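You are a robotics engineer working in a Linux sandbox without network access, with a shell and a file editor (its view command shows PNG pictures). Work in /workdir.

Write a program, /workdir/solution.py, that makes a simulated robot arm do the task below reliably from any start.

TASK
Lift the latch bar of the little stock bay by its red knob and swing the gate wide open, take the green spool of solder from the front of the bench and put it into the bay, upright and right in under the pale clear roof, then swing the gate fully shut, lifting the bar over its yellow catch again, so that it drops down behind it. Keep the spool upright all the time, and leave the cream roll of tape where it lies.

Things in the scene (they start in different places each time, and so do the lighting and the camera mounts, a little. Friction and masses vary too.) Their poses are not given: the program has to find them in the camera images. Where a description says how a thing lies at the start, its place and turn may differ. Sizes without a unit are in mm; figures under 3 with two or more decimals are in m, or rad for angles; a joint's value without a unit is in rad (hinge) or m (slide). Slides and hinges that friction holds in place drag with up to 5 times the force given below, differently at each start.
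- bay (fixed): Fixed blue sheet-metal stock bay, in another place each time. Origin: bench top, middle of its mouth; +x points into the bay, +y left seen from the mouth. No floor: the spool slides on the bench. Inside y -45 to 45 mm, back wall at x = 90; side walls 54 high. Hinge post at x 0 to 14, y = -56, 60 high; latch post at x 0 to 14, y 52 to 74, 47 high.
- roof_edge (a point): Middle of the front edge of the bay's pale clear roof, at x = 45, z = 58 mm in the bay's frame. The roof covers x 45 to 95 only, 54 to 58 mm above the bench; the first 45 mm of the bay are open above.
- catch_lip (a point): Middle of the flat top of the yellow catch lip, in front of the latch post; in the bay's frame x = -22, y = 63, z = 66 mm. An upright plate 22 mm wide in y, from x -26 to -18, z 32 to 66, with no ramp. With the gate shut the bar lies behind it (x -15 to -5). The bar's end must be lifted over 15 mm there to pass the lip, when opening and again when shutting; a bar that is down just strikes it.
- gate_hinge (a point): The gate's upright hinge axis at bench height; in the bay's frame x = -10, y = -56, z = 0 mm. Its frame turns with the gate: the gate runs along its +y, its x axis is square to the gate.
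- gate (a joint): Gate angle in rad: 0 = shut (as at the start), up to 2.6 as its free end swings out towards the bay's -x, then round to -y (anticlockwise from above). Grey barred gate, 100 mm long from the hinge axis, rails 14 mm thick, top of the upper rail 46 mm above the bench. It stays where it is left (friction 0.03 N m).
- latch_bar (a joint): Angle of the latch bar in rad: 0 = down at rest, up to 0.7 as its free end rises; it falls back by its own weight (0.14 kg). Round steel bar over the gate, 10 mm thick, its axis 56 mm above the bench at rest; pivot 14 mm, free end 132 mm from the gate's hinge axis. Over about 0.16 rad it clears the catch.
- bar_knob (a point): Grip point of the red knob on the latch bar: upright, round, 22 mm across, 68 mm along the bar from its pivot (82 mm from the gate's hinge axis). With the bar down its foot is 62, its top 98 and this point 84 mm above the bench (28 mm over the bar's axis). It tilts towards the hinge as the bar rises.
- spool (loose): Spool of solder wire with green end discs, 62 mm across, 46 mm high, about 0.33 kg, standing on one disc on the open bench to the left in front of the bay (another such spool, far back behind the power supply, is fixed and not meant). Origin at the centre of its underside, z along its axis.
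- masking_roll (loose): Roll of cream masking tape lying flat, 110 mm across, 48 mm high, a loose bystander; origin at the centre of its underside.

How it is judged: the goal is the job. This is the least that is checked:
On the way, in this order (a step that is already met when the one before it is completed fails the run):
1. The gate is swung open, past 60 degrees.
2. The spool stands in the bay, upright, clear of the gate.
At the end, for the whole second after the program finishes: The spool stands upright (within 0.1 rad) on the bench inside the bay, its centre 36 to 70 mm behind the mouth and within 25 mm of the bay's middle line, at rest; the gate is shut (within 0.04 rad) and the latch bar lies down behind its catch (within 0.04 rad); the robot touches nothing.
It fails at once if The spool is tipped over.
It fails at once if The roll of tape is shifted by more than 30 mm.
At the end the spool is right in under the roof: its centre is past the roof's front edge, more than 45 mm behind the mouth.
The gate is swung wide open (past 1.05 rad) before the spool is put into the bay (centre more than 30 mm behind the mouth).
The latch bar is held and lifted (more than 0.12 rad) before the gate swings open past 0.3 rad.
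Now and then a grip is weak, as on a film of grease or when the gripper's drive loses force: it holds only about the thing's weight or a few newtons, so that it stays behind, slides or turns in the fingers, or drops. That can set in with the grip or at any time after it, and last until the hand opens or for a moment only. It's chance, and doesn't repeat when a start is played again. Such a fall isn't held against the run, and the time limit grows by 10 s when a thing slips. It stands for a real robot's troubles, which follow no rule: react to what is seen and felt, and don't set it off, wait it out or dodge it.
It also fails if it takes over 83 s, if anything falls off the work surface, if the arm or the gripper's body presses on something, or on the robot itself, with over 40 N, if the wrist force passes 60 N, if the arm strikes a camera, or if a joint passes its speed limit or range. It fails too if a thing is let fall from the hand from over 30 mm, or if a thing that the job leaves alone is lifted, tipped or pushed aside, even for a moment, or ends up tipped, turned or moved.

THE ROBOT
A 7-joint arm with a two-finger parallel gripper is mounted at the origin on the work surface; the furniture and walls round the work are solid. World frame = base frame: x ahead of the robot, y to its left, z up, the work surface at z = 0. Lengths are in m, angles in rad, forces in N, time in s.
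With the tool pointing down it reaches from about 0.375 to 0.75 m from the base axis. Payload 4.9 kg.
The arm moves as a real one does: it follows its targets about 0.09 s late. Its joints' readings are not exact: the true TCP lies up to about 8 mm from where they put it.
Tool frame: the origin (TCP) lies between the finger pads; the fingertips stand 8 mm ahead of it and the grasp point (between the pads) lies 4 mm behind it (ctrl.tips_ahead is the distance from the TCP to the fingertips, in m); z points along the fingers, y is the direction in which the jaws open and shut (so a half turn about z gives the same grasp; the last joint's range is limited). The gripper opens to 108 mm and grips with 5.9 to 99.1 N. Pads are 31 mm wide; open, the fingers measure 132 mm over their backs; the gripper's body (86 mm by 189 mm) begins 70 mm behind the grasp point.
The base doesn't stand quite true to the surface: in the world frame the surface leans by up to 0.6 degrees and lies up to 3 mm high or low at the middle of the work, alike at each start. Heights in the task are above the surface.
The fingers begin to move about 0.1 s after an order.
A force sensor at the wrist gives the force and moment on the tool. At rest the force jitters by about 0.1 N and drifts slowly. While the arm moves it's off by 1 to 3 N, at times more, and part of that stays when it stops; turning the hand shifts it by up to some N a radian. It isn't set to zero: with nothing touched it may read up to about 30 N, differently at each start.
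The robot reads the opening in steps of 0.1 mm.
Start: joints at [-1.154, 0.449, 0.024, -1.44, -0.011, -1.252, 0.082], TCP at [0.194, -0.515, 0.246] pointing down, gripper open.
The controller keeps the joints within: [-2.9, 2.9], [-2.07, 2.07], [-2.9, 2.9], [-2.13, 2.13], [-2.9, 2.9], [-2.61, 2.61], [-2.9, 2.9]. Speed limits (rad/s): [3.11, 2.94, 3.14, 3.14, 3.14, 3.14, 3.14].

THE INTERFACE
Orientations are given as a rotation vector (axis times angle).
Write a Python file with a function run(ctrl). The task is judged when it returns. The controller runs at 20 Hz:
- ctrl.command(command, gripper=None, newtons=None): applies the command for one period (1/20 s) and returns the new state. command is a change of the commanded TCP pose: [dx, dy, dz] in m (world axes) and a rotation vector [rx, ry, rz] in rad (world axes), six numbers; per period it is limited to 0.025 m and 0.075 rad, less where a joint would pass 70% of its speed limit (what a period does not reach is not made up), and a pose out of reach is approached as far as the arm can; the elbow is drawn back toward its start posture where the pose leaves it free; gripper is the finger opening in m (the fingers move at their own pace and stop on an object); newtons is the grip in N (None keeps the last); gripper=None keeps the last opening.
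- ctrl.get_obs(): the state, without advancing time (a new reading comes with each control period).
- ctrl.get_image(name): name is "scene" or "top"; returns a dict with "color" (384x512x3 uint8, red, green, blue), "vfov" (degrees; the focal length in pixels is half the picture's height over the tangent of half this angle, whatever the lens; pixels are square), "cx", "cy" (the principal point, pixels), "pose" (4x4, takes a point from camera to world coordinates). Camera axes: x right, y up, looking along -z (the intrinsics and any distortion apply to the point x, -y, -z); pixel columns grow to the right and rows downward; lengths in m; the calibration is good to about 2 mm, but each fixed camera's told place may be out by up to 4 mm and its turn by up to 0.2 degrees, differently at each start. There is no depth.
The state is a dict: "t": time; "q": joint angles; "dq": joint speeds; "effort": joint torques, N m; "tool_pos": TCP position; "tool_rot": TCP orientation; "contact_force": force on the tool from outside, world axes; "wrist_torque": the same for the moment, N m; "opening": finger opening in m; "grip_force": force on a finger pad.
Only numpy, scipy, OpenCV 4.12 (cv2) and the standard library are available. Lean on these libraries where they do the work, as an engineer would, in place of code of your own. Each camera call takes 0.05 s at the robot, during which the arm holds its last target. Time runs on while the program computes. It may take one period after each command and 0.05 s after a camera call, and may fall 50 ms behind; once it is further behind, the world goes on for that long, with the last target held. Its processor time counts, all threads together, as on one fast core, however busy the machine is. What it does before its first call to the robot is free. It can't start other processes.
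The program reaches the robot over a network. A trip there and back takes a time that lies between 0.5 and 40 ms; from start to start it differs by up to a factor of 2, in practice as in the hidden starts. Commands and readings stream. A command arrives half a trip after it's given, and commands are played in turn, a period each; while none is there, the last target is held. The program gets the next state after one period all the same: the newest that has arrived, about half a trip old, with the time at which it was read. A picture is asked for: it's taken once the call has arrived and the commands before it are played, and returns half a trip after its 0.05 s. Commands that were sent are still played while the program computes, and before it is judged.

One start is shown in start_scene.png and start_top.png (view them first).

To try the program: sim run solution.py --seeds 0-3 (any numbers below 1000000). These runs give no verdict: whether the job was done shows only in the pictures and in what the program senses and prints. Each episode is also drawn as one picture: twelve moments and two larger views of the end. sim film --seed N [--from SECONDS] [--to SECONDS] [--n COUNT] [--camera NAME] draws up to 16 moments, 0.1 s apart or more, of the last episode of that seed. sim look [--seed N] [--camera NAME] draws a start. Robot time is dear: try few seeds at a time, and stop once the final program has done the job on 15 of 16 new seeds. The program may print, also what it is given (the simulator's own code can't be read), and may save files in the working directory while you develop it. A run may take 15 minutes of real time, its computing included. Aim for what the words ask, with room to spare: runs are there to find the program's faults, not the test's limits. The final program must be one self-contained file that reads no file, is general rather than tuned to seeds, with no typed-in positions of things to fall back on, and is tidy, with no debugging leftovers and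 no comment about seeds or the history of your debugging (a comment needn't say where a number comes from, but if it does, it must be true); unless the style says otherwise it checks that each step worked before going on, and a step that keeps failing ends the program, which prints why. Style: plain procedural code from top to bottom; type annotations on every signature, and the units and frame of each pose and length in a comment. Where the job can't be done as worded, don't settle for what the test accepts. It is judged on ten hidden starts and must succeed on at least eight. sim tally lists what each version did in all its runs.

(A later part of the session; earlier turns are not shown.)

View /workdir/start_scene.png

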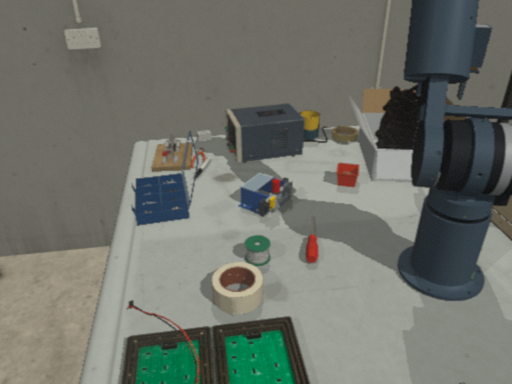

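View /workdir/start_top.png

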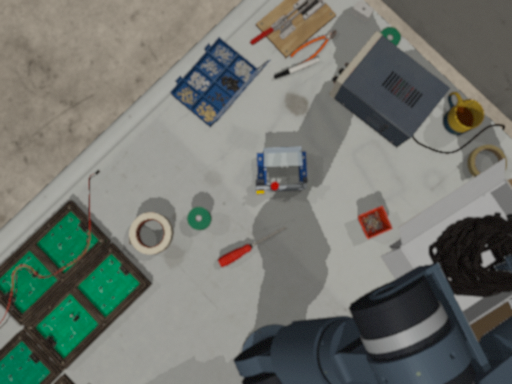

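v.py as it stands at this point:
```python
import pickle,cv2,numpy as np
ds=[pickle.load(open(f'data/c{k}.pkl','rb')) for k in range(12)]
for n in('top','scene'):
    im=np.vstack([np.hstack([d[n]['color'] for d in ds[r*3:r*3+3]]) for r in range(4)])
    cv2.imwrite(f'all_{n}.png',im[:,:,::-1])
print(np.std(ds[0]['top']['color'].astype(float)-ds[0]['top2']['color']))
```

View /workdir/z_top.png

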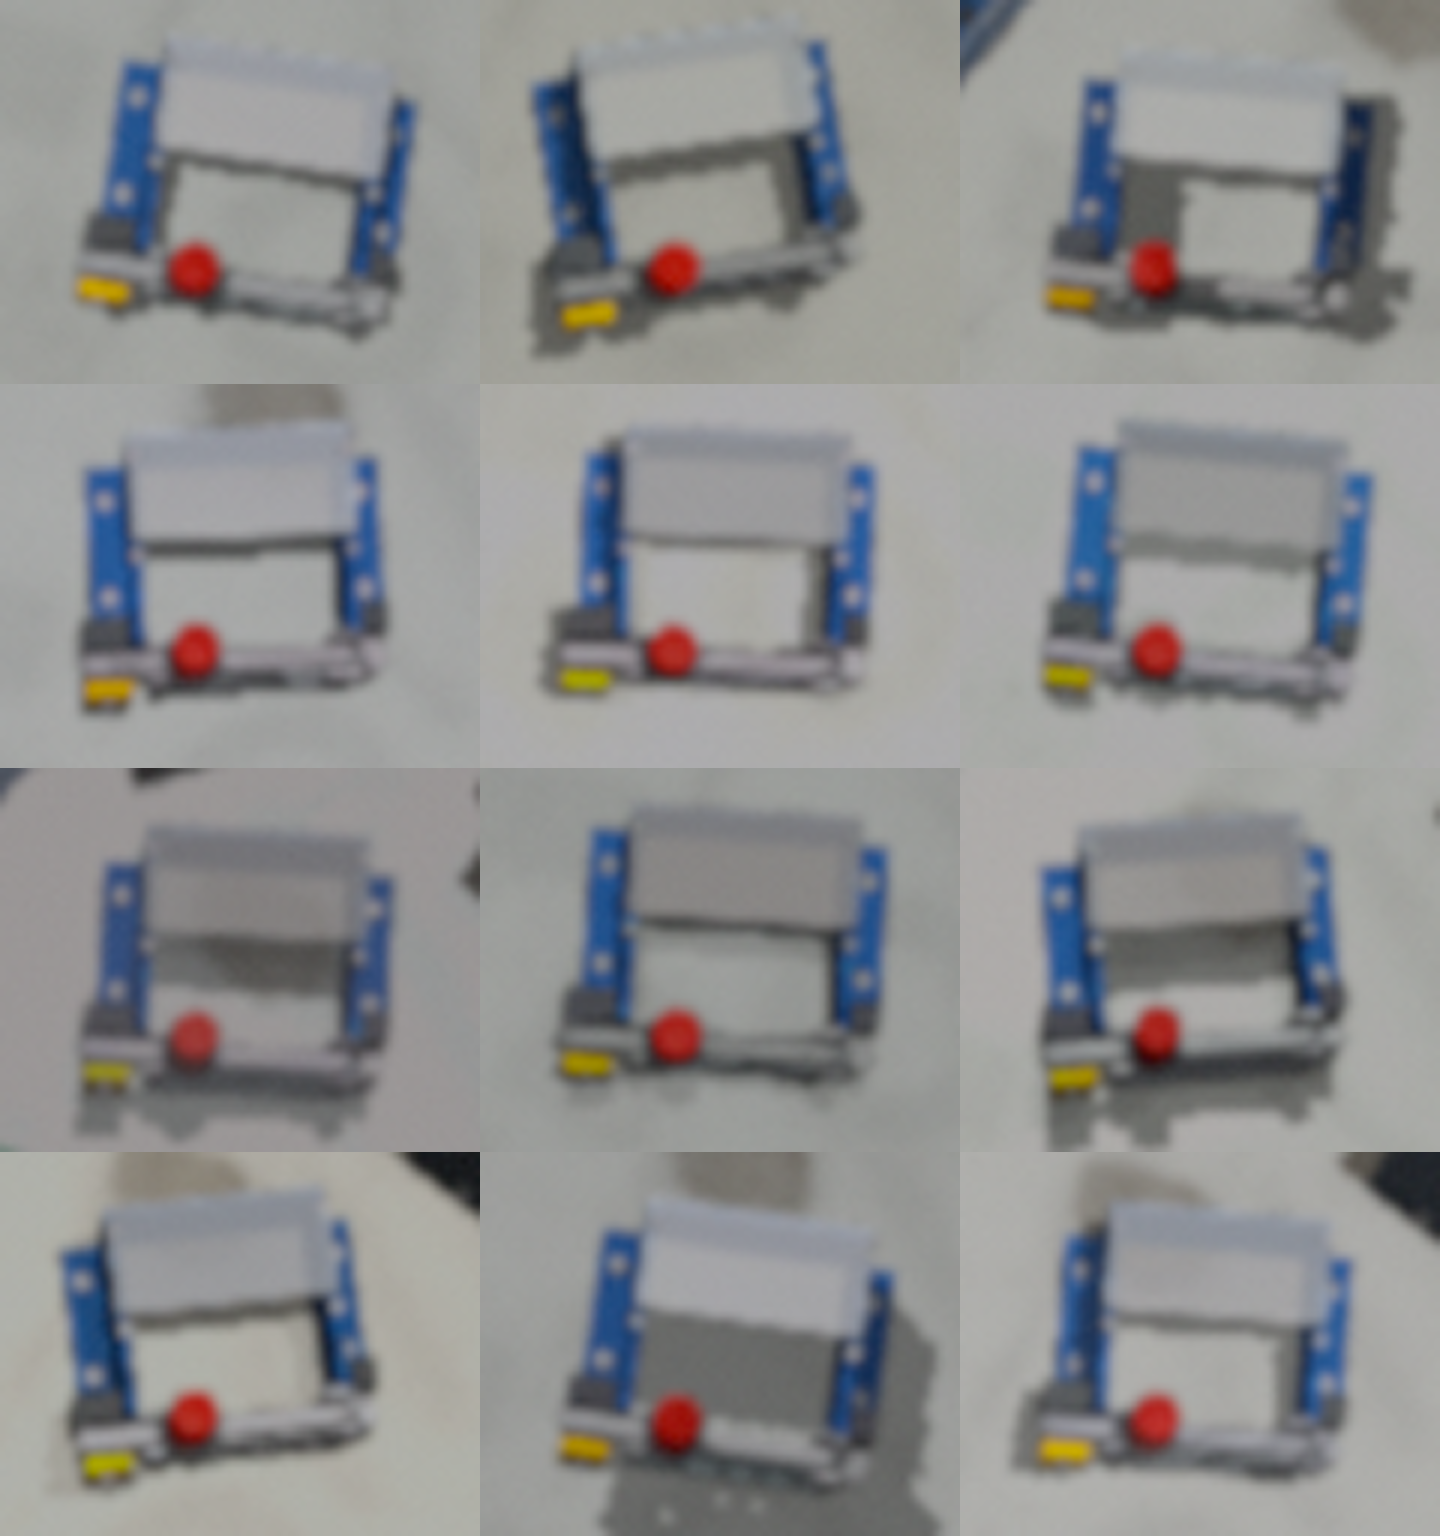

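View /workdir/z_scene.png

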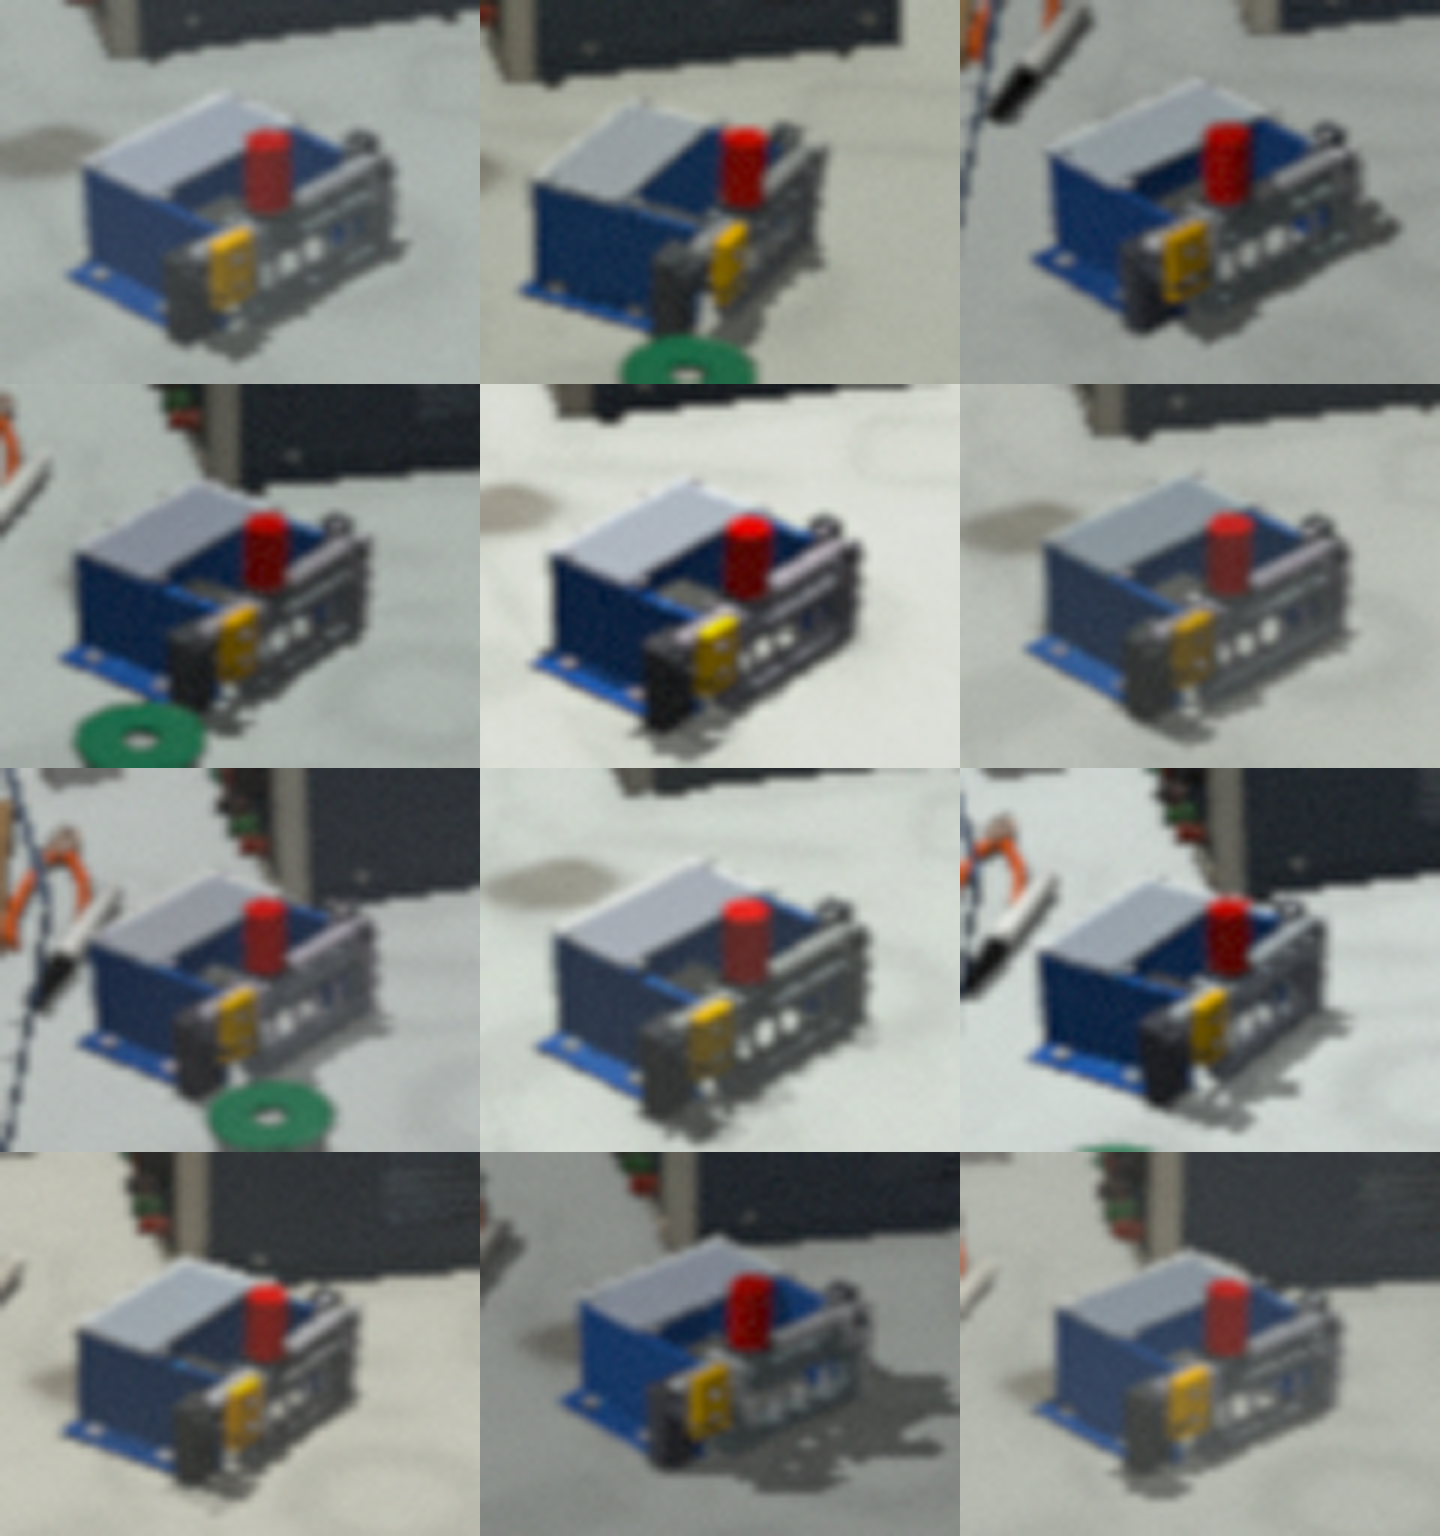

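```bash
cd /workdir; cat > v3.py <<'E'
import pickle,cv2,numpy as np
ds=[pickle.load(open(f'data/c{k}.pkl','rb')) for k in range(12)]
def proj(c,P):
    T=c['pose'];p=(P-T[:3,3])@T[:3,:3];f=192/np.tan(np.radians(c['vfov']/2))
    return np.stack([c['cx']+f*p[...,0]/-p[...,2],c['cy']-f*p[...,1]/-p[...,2]],-1)
def rect(c,z):
    X,Y=np.meshgrid(np.arange(.75,.15,-.001),np.arange(.55,-.35,-.001),indexing='ij')
    uv=proj(c,np.stack([X,Y,0*X+z],-1)).astype('f4')
    return cv2.remap(c['color'],uv[...,0],uv[...,1],cv2.INTER_LINEAR)
a=np.min([rect(d['top'],0.01) for d in ds],0); b=np.mean([rect(d['top'],0.01) for d in ds],0).astype('u1')
im=np.vstack([a,b])
for k in range(0,900,100): cv2.line(im,(k+50,0),(k+50,1200),(255,255,0),1); cv2.putText(im,f'{.5-k/1000:.1f}',(k+52,12),0,.4,(255,255,0))
for k in range(50,1200,100): cv2.line(im,(0,k),(900,k),(255,255,0),1);cv2.putText(im,f'{.75-k%600/1000:.1f}',(2,k-2),0,.4,(255,255,0))
cv2.imwrite('r.png',im[:,:,::-1])
t=[cv2.resize(d['scene']['color'][185:325,175:295],None,fx=3,fy=3,interpolation=cv2.INTER_CUBIC) for d in ds]
cv2.imwrite('s.png',np.vstack([np.hstack(t[r*4:r*4+4]) for r in range(3)])[:,:,::-1])
E
python3 v3.py
cat > g.py <<'E'
import numpy as np, pickle
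from scipy.spatial.transform import Rotation as R
def run(ctrl):
    np.set_printoptions(precision=4,suppress=True,linewidth=200)
    o=ctrl.get_obs(); p=o['tool_pos'].copy(); r=R.from_rotvec(o['tool_rot'])
    ims=[]
    def go(P,yaw,T,g=None):
        nonlocal p,r
        Q=R.from_euler('z',yaw)*R.from_euler('x',np.pi); n=int(T*20); dp=np.array(P)-p; dr=(Q*r.inv()).as_rotvec()
        s=np.linspace(0,1,n+1); s=s*s*(3-2*s)
        for d in np.diff(s): o=ctrl.command(np.r_[dp*d,dr*d],gripper=g)
        p=np.array(P);r=Q
        for k in range(12):
            o=ctrl.command(np.zeros(6))
            if k%3==0 or k==11: print(round(o['t'],2),(o['tool_pos']-p)*1000,(R.from_rotvec(o['tool_rot'])*r.inv()).as_rotvec(),o['contact_force'],o['opening'])
        print('q',o['q'])
        ims.append((o,ctrl.get_image('scene'),ctrl.get_image('top')))
    go([.45,-.25,.25],-.8,1.5)
    go([.42,.1,.2],-.0,1.5)
    go([.25,.42,.2],1.0,2,0.03)
    go([.25,.42,.2],-.55,1.6,0.07)
    pickle.dump(ims,open('/workdir/g.pkl','wb'))
E
sim run g.py --seeds 0; python3 -c "
import pickle,cv2,numpy as np
d=pickle.load(open('g.pkl','rb'))
cv2.imwrite('g.png',np.vstack([np.hstack([cv2.resize(x[1]['color'],None,fx=1.5,fy=1.5,interpolation=2) for x in d[k:k+2]]) for k in (0,2)]+[np.hstack([cv2.resize(x[2]['color'],None,fx=.75,fy=.75) for x in d])])[:,:,::-1])"
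```

View /workdir/r.png

View /workdir/s.png

View /workdir/g.png

```text
seed 0: ran (10.81 s)
  peaks (forces smoothed over 0.04 s; joint_speed as a share of its limit): {'wrist_N': 1.3, 'joint_speed': 0.42}
  printed:
    1.55 [-0.4042  0.269   0.752 ] [-0.0005 -0.0021  0.002 ] [  6.6895  13.8831 -21.3974] 0.10758300000000001
    1.7 [-0.3815 -0.5656  0.5865] [-0.0019 -0.0003 -0.    ] [  5.8842  12.7201 -21.5835] 0.10758300000000001
    1.85 [-0.5868 -1.1163  0.6537] [-0.0016 -0.0006 -0.0017] [  6.1619  12.9771 -21.6481] 0.10758300000000001
    2.0 [-0.2389 -0.6359  0.5398] [-0.0011 -0.0007 -0.0008] [  6.1145  12.8592 -21.5802] 0.10758300000000001
    2.1 [-0.1261 -0.4542  0.5006] [-0.001  -0.0007 -0.0005] [  6.0576  12.923  -21.6146] 0.10758300000000001
    q [-0.5324  0.3513  0.1407 -1.5731 -0.0521 -1.2199  0.4182]
    3.77 [-1.1509 -0.2344  0.8804] [ 0.0009 -0.0003 -0.0006] [  4.9701  13.2347 -21.5686] 0.10758300000000001
    3.92 [-0.217  -0.7764  0.6436] [-0.001  -0.0013 -0.    ] [  5.1251  12.1362 -21.5517] 0.10758300000000001
    4.08 [ 0.0779 -1.0928  0.6092] [-0.0005 -0.0013 -0.0015] [  5.1332  12.2781 -21.3484] 0.10758300000000001
    4.22 [ 0.1205 -0.6225  0.5181] [-0.0002 -0.0013 -0.0008] [  5.2145  12.2359 -21.3948] 0.10758300000000001
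    4.33 [ 0.1181 -0.4454  0.4912] [-0.0001 -0.0013 -0.0004] [  5.1256  12.3131 -21.5921] 0.10758300000000001
    q [ 0.1497  0.2223  0.2123 -1.9082 -0.0553 -1.0155  0.3865]
    6.5 [ 0.0528 -0.8048  0.3604] [ 0.0011 -0.0006 -0.0017] [  4.5     11.5316 -21.5707] 0.030033000000000004
    6.65 [ 0.5373 -0.7216  0.5685] [ 0.0005 -0.0014 -0.0006] [  5.2333  10.9076 -21.5274] 0.030033000000000004
    6.8 [ 0.5407 -0.5765  0.7382] [ 0.001  -0.0013 -0.0008] [  5.0605  11.096  -21.3624] 0.030033000000000004
    6.95 [ 0.2909 -0.4029  0.5746] [ 0.0009 -0.0009 -0.0004] [  5.021   11.1743 -21.3662] 0.030033000000000004
    7.05 [ 0.1679 -0.3027  0.51  ] [ 0.0009 -0.0007 -0.0002] [  5.0994  11.0123 -21.4217] 0.030033000000000004
    q [ 0.9025  0.3225  0.278  -1.7674 -0.1    -1.0643  0.2155]
    8.83 [ 0.1555 -0.3096  0.417 ] [-0.001  -0.0013  0.0096] [  5.6509  12.7596 -21.6378] 0.06993600000000001
    8.98 [-0.0355 -0.0909  0.3082] [-0.0008 -0.0007  0.0003] [  5.5924  12.5577 -21.2366] 0.06993600000000001
    9.13 [-0.1317  0.2615  0.2077] [-0.0005 -0.0002 -0.0002] [  5.6384  12.6785 -21.3965] 0.06993600000000001
    9.28 [ 0.0147 -0.0895  0.3407] [-0.0007 -0.0005 -0.0003] [  5.6522  12.6227 -21.3313] 0.06993600000000001
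    9.38 [-0.0063 -0.1732  0.4311] [-0.0007 -0.0006 -0.0002] [  5.7329  12.7475 -21.4282] 0.06993600000000001
    q [ 1.1812  0.3917 -0.0893 -1.6792  0.0378 -1.0728  1.6308]
seed 0 drawn, picture: /workdir/pics/film_13_0.png
1 run
```

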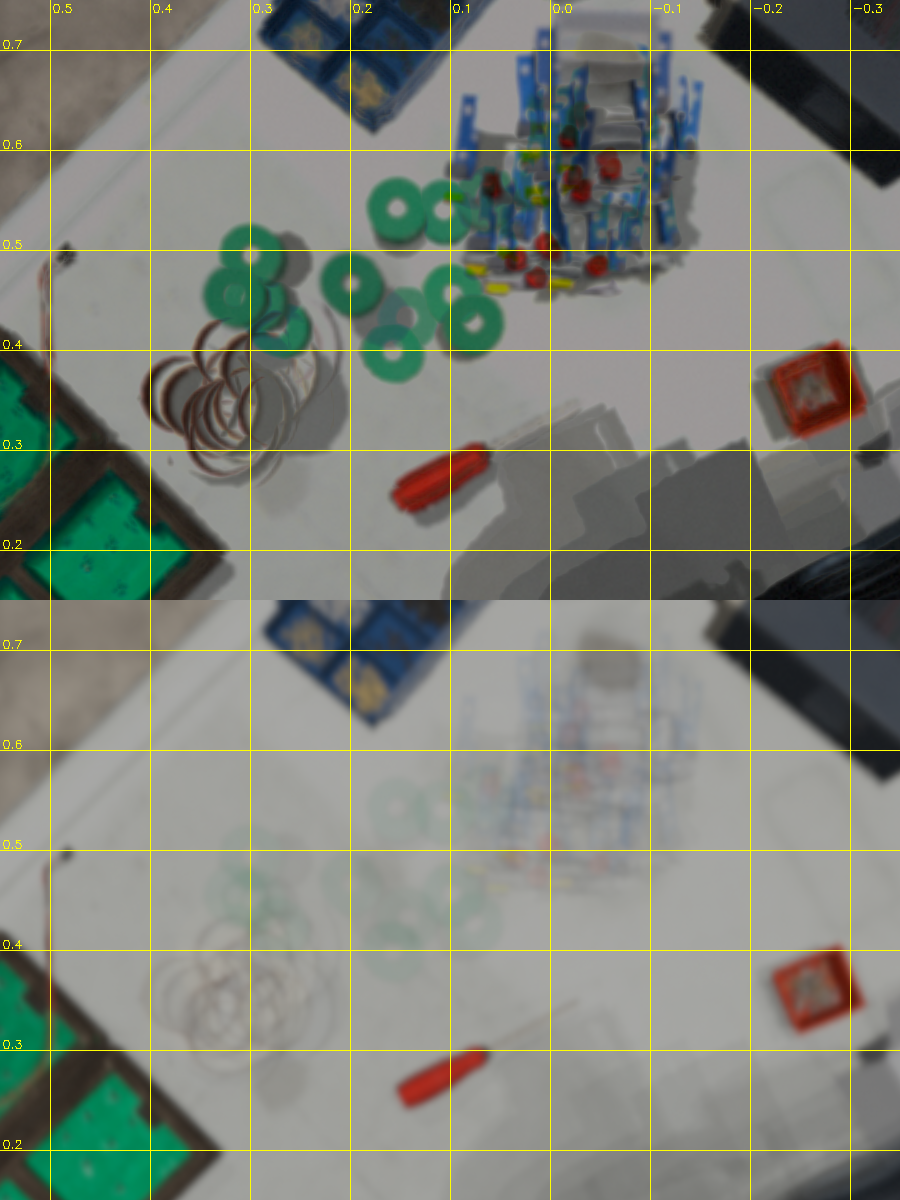

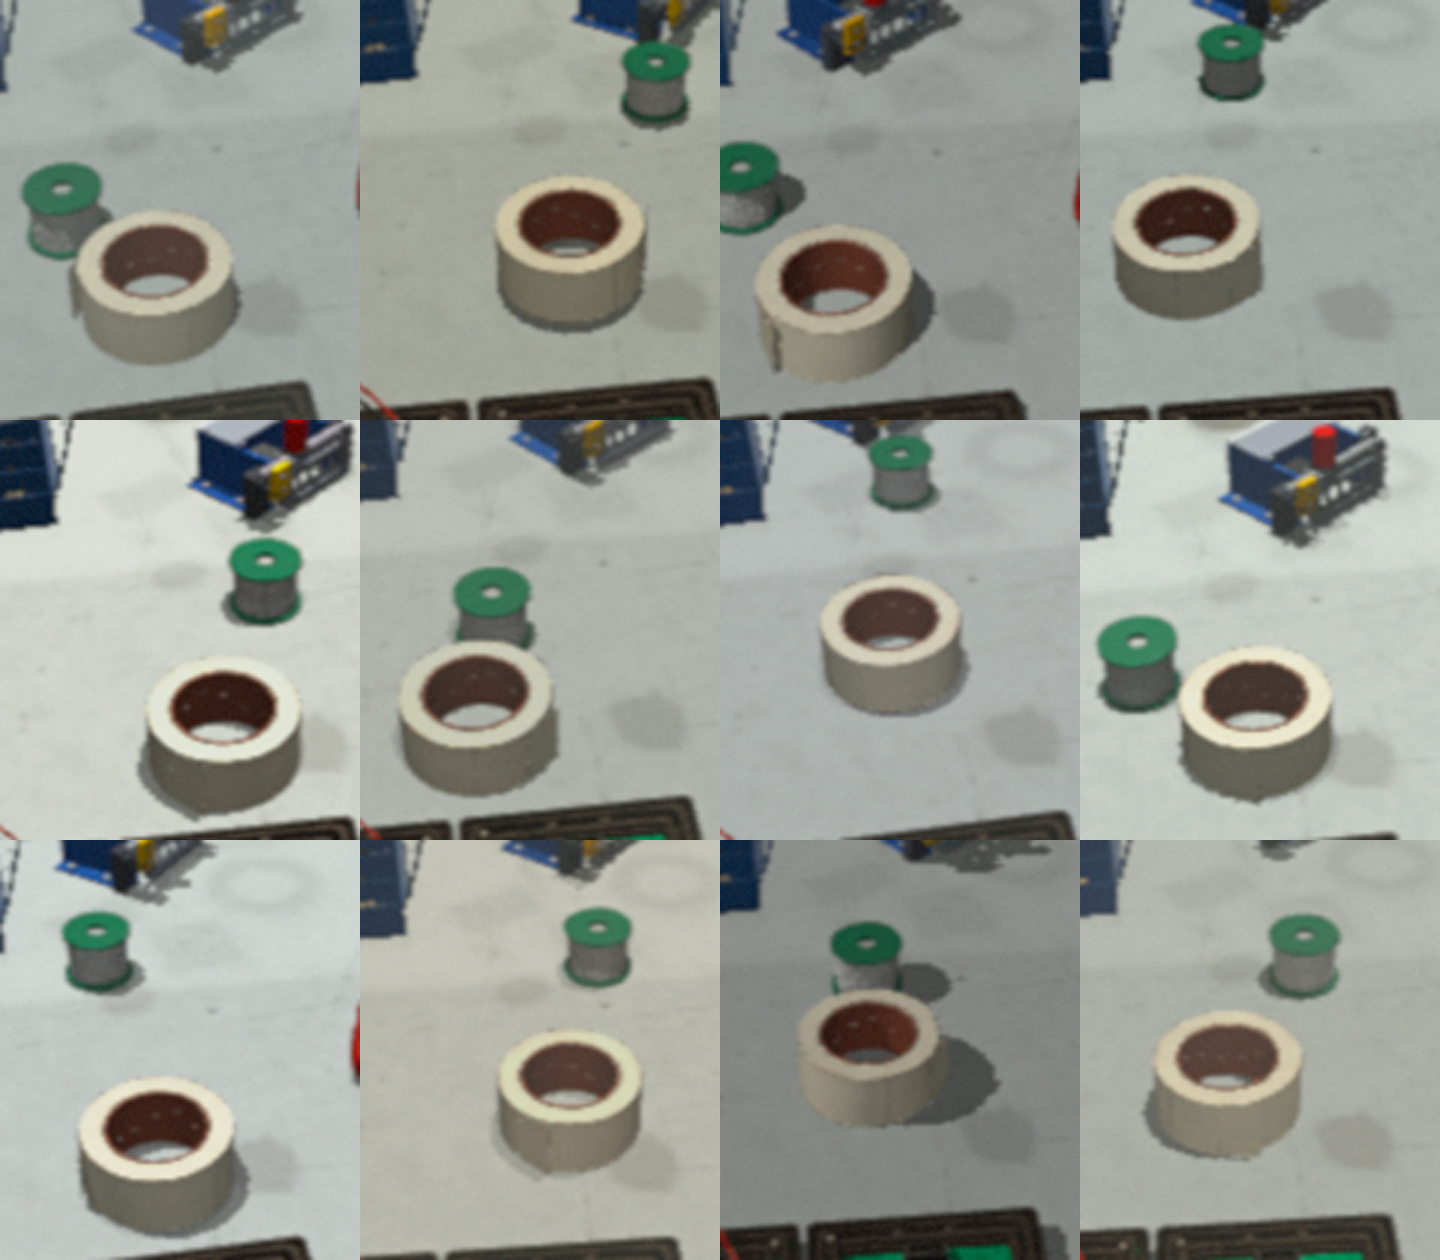

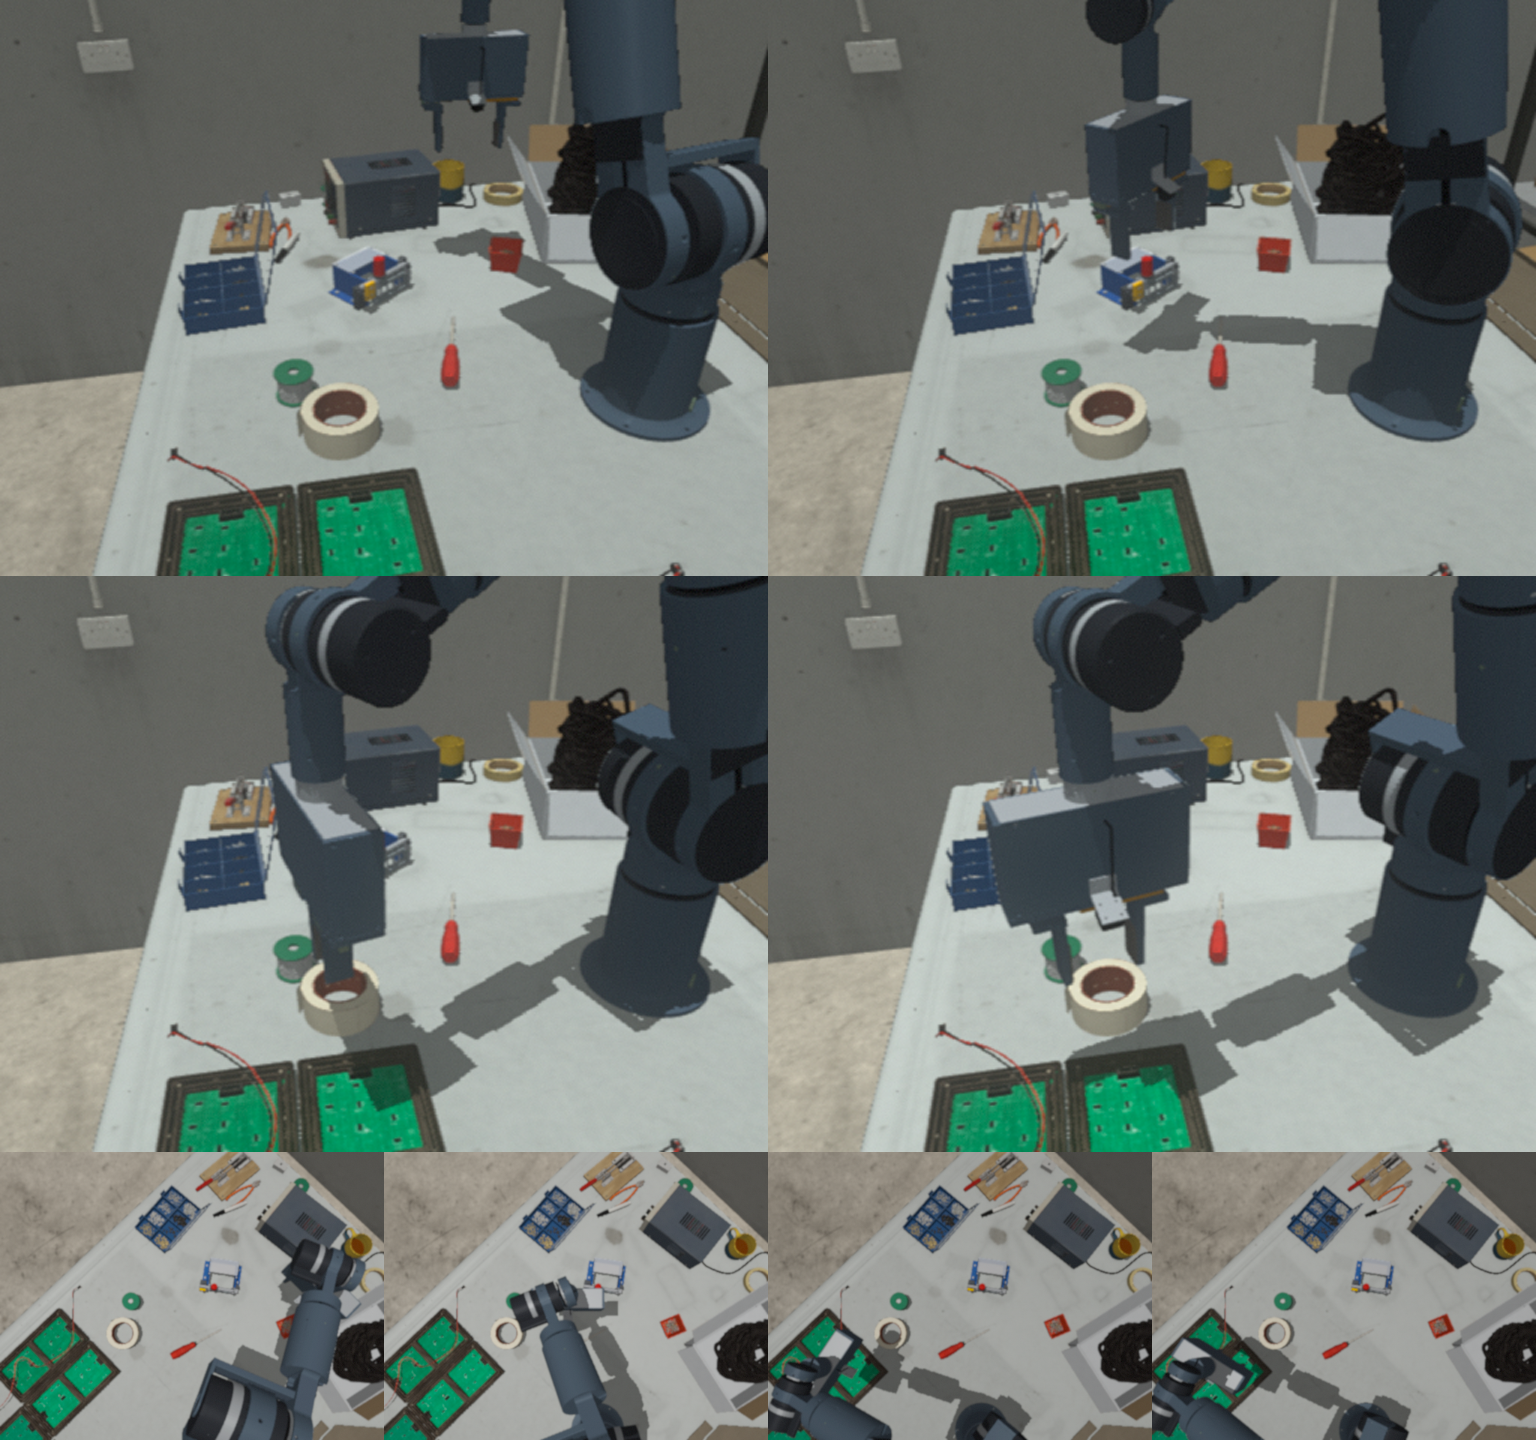

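```bash
cd /workdir; cat > head.py <<'E'
"""Open the stock bay, put the solder spool in under its roof, shut and latch the gate.

Units: m, rad, N, s throughout.
Frames:
  world  the robot's base frame. What the cameras report in it and what the arm reports
         in it differ by some mm; that offset is measured by feeling for the knob.
  bay    origin on the bench in the middle of the mouth, +x into the bay, +y left, +z up.
         A bay pose is the array [x, y, z, yaw] of this frame in the world.
"""
from typing import Any, Callable, Optional

import cv2
import numpy as np
from scipy.spatial.transform import Rotation

Array = np.ndarray
Pose = tuple[Array, Rotation]  # TCP position (m) and orientation, world frame

# The bay (m, bay frame).
HINGE = np.array([-0.010, -0.056, 0.0])
KNOB = np.array([-0.010, 0.026, 0.080])  # middle of the knob, gate shut and bar down
CATCH = np.array([-0.022, 0.063, 0.066])  # middle of the lip's top
OUTLINE = np.array([[-0.026, -0.075], [0.095, 0.075]])  # xy box round walls, posts and catch
BACK_WALL = 0.090  # x
# The latch bar and its knob (m).
PIVOT_OUT, PIVOT_UP = 0.014, 0.056  # pivot: from the hinge axis, above the bench
KNOB_ALONG = 0.068  # knob's axis from the pivot
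KNOB_WIDTH, KNOB_TOP = 0.022, 0.098  # diameter; top above the bench
# The loose things (m).
SPOOL_RADIUS, SPOOL_HEIGHT = 0.031, 0.046
TAPE_RADIUS, TAPE_HEIGHT = 0.055, 0.048
E
cat > vis.py <<'E'


# ---------------------------------------------------------------- geometry

def to_world(bay: Array, points: Array) -> Array:
    """Bay-frame points (m) in the world frame."""
    return bay[:3] + Rotation.from_euler("z", bay[3]).apply(points)


def to_bay(bay: Array, points: Array) -> Array:
    """World-frame points (m) in the bay frame."""
    return Rotation.from_euler("z", -bay[3]).apply(points - bay[:3])


def bar_point(gate: float, lift: float, height: float) -> Array:
    """Point on the knob's axis (m, bay frame) at these gate and bar angles (rad).

    height is that point's height above the bench (m) when the bar is down.
    """
    on_bar = Rotation.from_euler("x", lift).apply([0.0, KNOB_ALONG, height - PIVOT_UP])
    return HINGE + Rotation.from_euler("z", gate).apply(on_bar + [0.0, PIVOT_OUT, PIVOT_UP])


def resting_lift(gate: float) -> float:
    """Angle (rad) at which the bar lies when let go: down, unless it is over the catch lip."""
    return 0.15 if 0.03 < gate < 0.19 else 0.0


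# ------------------------------------------------------------------ vision

def intrinsics(shot: dict) -> tuple[float, Array]:
    """Focal length and principal point of a picture (pixels)."""
    focal = shot["color"].shape[0] / 2 / np.tan(np.radians(shot["vfov"]) / 2)
    return focal, np.array([shot["cx"], shot["cy"]])


def project(shot: dict, points: Array) -> Array:
    """Pixels (column, row) of world points (m)."""
    focal, centre = intrinsics(shot)
    local = (points - shot["pose"][:3, 3]) @ shot["pose"][:3, :3]
    return centre + focal * local[..., :2] * [-1, 1] / local[..., 2:]


def unproject(shot: dict, pixel: Array, height: float) -> Array:
    """World point (m) seen at a pixel, given its height (m)."""
    focal, centre = intrinsics(shot)
    ray = shot["pose"][:3, :3] @ np.append((pixel - centre) * [1, -1] / focal, -1.0)
    eye = shot["pose"][:3, 3]
    return eye + ray * (height - eye[2]) / ray[2]


def plan_view(shot: dict, image: Array, points: Array) -> Array:
    """An image of this picture's size, sampled at a grid of world points (m)."""
    return cv2.remap(image, project(shot, points).astype(np.float32), None, cv2.INTER_LINEAR)


def grid(xs: Array, ys: Array, height: float) -> Array:
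    """Level grid of points (m), indexed [x, y], in the frame of its arguments."""
    x, y = np.meshgrid(xs, ys, indexing="ij")
    return np.stack([x, y, np.full_like(x, height)], axis=-1)


def tint(shot: dict, colour: str) -> Array:
    """Per pixel, how purely it has this colour (0 to 1), whatever the light's strength."""
    r, g, b = cv2.split(shot["color"].astype(np.float32))
    excess = {
        "red": lambda: r - np.maximum(g, b),
        "green": lambda: g - np.maximum(r, b),
        "blue": lambda: b - r,
        "yellow": lambda: np.minimum(r, g) - b,
    }[colour]()
    return np.clip(excess / (cv2.max(cv2.max(r, g), b) + 10), 0, 1)


def blobs(strength: Array, level: float) -> list[tuple[Array, int]]:
    """Centre (column, row) and area (pixels) of each patch stronger than the level."""
    count, labels, stats, _ = cv2.connectedComponentsWithStats((strength > level).astype(np.uint8))
    found = []
    for label in range(1, count):
        left, top, width, height, area = stats[label]
        if area >= 8:
            box = np.s_[top:top + height, left:left + width]
            weight = np.clip(strength[box] - level, 0, level / 2) * (labels[box] == label)
            moments = cv2.moments(weight.astype(np.float32))
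            centre = np.array([moments["m10"], moments["m01"]]) / moments["m00"] + [left, top]
            found.append((centre, int(area)))
    return found


def find_bay(top: dict) -> Optional[Array]:
    """Bay pose (world, as the top camera has it), with the gate shut.

    The knob and the catch next to it give the place and a rough yaw; the yaw is then
    turned until the long edges of the blue walls and flanges line up best.
    """
    knobs = [unproject(top, c, KNOB[2]) for c, a in blobs(tint(top, "red"), 0.3) if 35 < a < 140]
    lips = [unproject(top, c, CATCH[2]) for c, a in blobs(tint(top, "yellow"), 0.3) if a < 90]
    blue = np.clip((tint(top, "blue") - 0.15) / 0.25, 0, 1)
    walls = grid(np.arange(0.018, 0.080, 0.002), np.arange(-0.085, 0.085, 0.001), 0.0)

    def pose_at(knob: Array, yaw: float) -> Array:
        return np.append(knob - Rotation.from_euler("z", yaw).apply(KNOB), yaw)

    def edge_sharpness(bay: Array) -> float:
        points = to_world(bay, walls.reshape(-1, 3)).reshape(walls.shape)
        return float(np.sum(np.diff(plan_view(top, blue, points).mean(axis=0)) ** 2))

    span = (CATCH - KNOB)[:2]
    best, best_score = None, 0.1
    for knob in knobs:
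        for lip in lips:
            seen = (lip - knob)[:2]
            if abs(np.linalg.norm(seen) - np.linalg.norm(span)) > 0.008:
                continue
            rough = np.angle(complex(*seen) / complex(*span))
            yaws = rough + np.arange(-0.2, 0.2, 0.005)
            scores = np.array([edge_sharpness(pose_at(knob, yaw)) for yaw in yaws])
            if scores.max() > best_score:
                best_score = scores.max()
                yaw = np.average(yaws, weights=np.maximum(scores - 0.8 * best_score, 0))
                best = pose_at(knob, yaw)
    return best


def find_spool(shot: dict, bay: Array) -> Optional[Array]:
    """Middle of the spool's top (m, bay frame): a green disc of its size, near the bay's front."""
    step = 0.002
    area = grid(np.arange(-0.30, 0.16, step), np.arange(-0.12, 0.50, step), SPOOL_HEIGHT)
    points = to_world(bay, area.reshape(-1, 3)).reshape(area.shape)
    green = plan_view(shot, np.clip((tint(shot, "green") - 0.08) / 0.1, 0, 1), points)
    radius = np.hypot(*np.mgrid[-22:23, -22:23]) * step
    disc = (radius > 0.010) & (radius < SPOOL_RADIUS)
    surround = (radius > SPOOL_RADIUS) & (radius < SPOOL_RADIUS + 0.010)
    match = cv2.filter2D(green, -1, (disc / disc.sum() - surround / surround.sum()).astype(np.float32))
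    if match.max() < 0.45:
        return None
    peak = area[np.unravel_index(match.argmax(), match.shape)]
    weight = np.maximum(match - 0.9 * match.max(), 0) * (np.linalg.norm(area - peak, axis=-1) < 0.01)
    return np.average(area.reshape(-1, 3), axis=0, weights=weight.ravel())


def find_tape(scene: dict, bay: Array) -> Optional[Array]:
    """Middle of the tape roll's top (m, bay frame): a bright ring round its dark brown core."""
    step = 0.003
    area = grid(np.arange(-0.42, 0.20, step), np.arange(0.0, 0.60, step), TAPE_HEIGHT)
    points = to_world(bay, area.reshape(-1, 3)).reshape(area.shape)
    brown = plan_view(scene, np.clip((tint(scene, "red") - 0.08) / 0.1, 0, 1), points)
    light = plan_view(scene, scene["color"][..., 1].astype(np.float32), points)
    bright = np.clip(light / np.median(light), 0, 1)
    radius = np.hypot(*np.mgrid[-19:20, -19:20]) * step
    core = (radius < 0.038).astype(np.float32)
    ring = ((radius > 0.040) & (radius < TAPE_RADIUS)).astype(np.float32)
    match = cv2.filter2D(brown, -1, core / core.sum()) * cv2.filter2D(bright, -1, ring / ring.sum()) ** 3
    return area[np.unravel_index(match.argmax(), match.shape)] if match.max() > 0.45 else None


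def knob_pixels(scene: dict) -> list[Array]:
    """Centres (column, row) of the red patches of the knob's size in the scene picture."""
    return [centre for centre, area in blobs(tint(scene, "red"), 0.3) if 50 < area < 170]
E
cat head.py vis.py > pv.py; cat > t.py <<'E'
import pickle,time,glob
from pv import *
np.set_printoptions(precision=1,suppress=True,linewidth=200)
T=[]
for k in range(len(glob.glob('data/c*'))):
    d=pickle.load(open(f'data/c{k}.pkl','rb')); t=time.process_time()
    bay=find_bay(d['top']); s=find_spool(d['top'],bay); s2=find_spool(d['scene'],bay); tp=find_tape(d['scene'],bay)
    t=time.process_time()-t
    b2=find_bay(d['top2'])
    e=project(d['scene'],to_world(bay,KNOB)); kp=min(blobs(tint(d['scene'],'red'),.3),key=lambda c:np.linalg.norm(c[0]-e))
    k2=min(knob_pixels(d['scene2']),key=lambda c:np.linalg.norm(c-e))
    print(k,bay[:2]*1e3,round(np.degrees(bay[3]),1),round(np.degrees(b2[3]-bay[3]),2),s[:2]*1e3,(s2-s)[:2]*1e3,tp[:2]*1e3,round(np.linalg.norm(tp-s)*1e3),kp[0]-e,kp[1],(k2-kp[0])*10,round(t,2))
    g=grid(np.arange(.13,-.25,-.001),np.arange(.45,-.12,-.001),0); 
    im=plan_view(d['top'],d['top']['color'],to_world(bay,g.reshape(-1,3)+[0,0,.047]).reshape(g.shape)).copy()
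    px=lambda p:(int(round(450-p[1]*1e3)),int(round(130-p[0]*1e3)))
    cv2.circle(im,px(s),31,(255,0,0));cv2.circle(im,px(tp),55,(255,0,0));cv2.rectangle(im,px([0,.045]),px([.09,-.045]),(255,0,0))
    T.append(im)
cv2.imwrite('o.png',np.vstack([np.hstack(T[r*3:r*3+3]) for r in range(4)])[:,:,::-1])
E
python3 t.py
```

View /workdir/o.png

```text
0 [499.8 -23.1] -6.9 0.02 [-90.9 304.5] [-9.2  1.8] [-213.  318.] 123 [2.3 0.6] 91 [0.  0.2] 0.11
1 [491.6 -65.9] 8.2 0.02 [-46.5 151.6] [ 2.7 -0.6] [-90. 375.] 228 [-0.9 -0.4] 101 [-0.4  0.2] 0.21
2 [561.1  32.8] -5.8 0.05 [-97.2 250.8] [-9.9  9.3] [-252.  294.] 161 [0.7 2.3] 103 [-0.1  0.3] 0.2
3 [574.6 -44.6] 1.9 0.02 [-36.2 151.1] [4.3 2.9] [-165.  366.] 251 [-1.3 -0.7] 91 [-0.1  0.4] 0.19
4 [474.3 -10. ] -2.1 0.01 [-84.1 162.5] [5.1 1.5] [-171.  324.] 183 [-1.9 -1.3] 101 [-0.   0.1] 0.19
5 [505.5 -19.3] -6.6 0.06 [-117.8  274.8] [3.8 2.9] [-189.  363.] 113 [-1.3 -1.7] 89 [-0.1  0.2] 0.19
6 [633.6 -50.6] 0.4 -0.04 [-85.7 115.7] [6.8 0.1] [-225.  315.] 243 [-0.9 -0.8] 80 [ 0.1 -0.4] 0.2
7 [492.   10.3] -3.7 -0.02 [-60.  294.9] [-6.4  5.3] [-177.  285.] 117 [1.2 0.5] 101 [0.  0.3] 0.2
8 [612.4 -39.1] 5.8 0.02 [-59.  196.7] [-6.8  4.9] [-252.  393.] 275 [1.7 0.7] 87 [0.1 0.4] 0.21
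9 [581.6 -78.2] 6.0 -0.16 [-111.3  188.7] [ 7.  -1.2] [-198.  372.] 203 [-1.4 -1.8] 84 [0.1 0. ] 0.21
10 [555.5 -52.4] -6.7 0.11 [-121.8  235.2] [2.3 5. ] [-210.  318.] 121 [-1.1 -0.1] 87 [-0.2 -0. ] 0.21
11 [589.3 -77.8] -3.6 -0.04 [-173.3  208.4] [ 0.  -0.1] [-246.  369.] 176 [ 0.4 -0.6] 84 [-0.   0.1] 0.21
```

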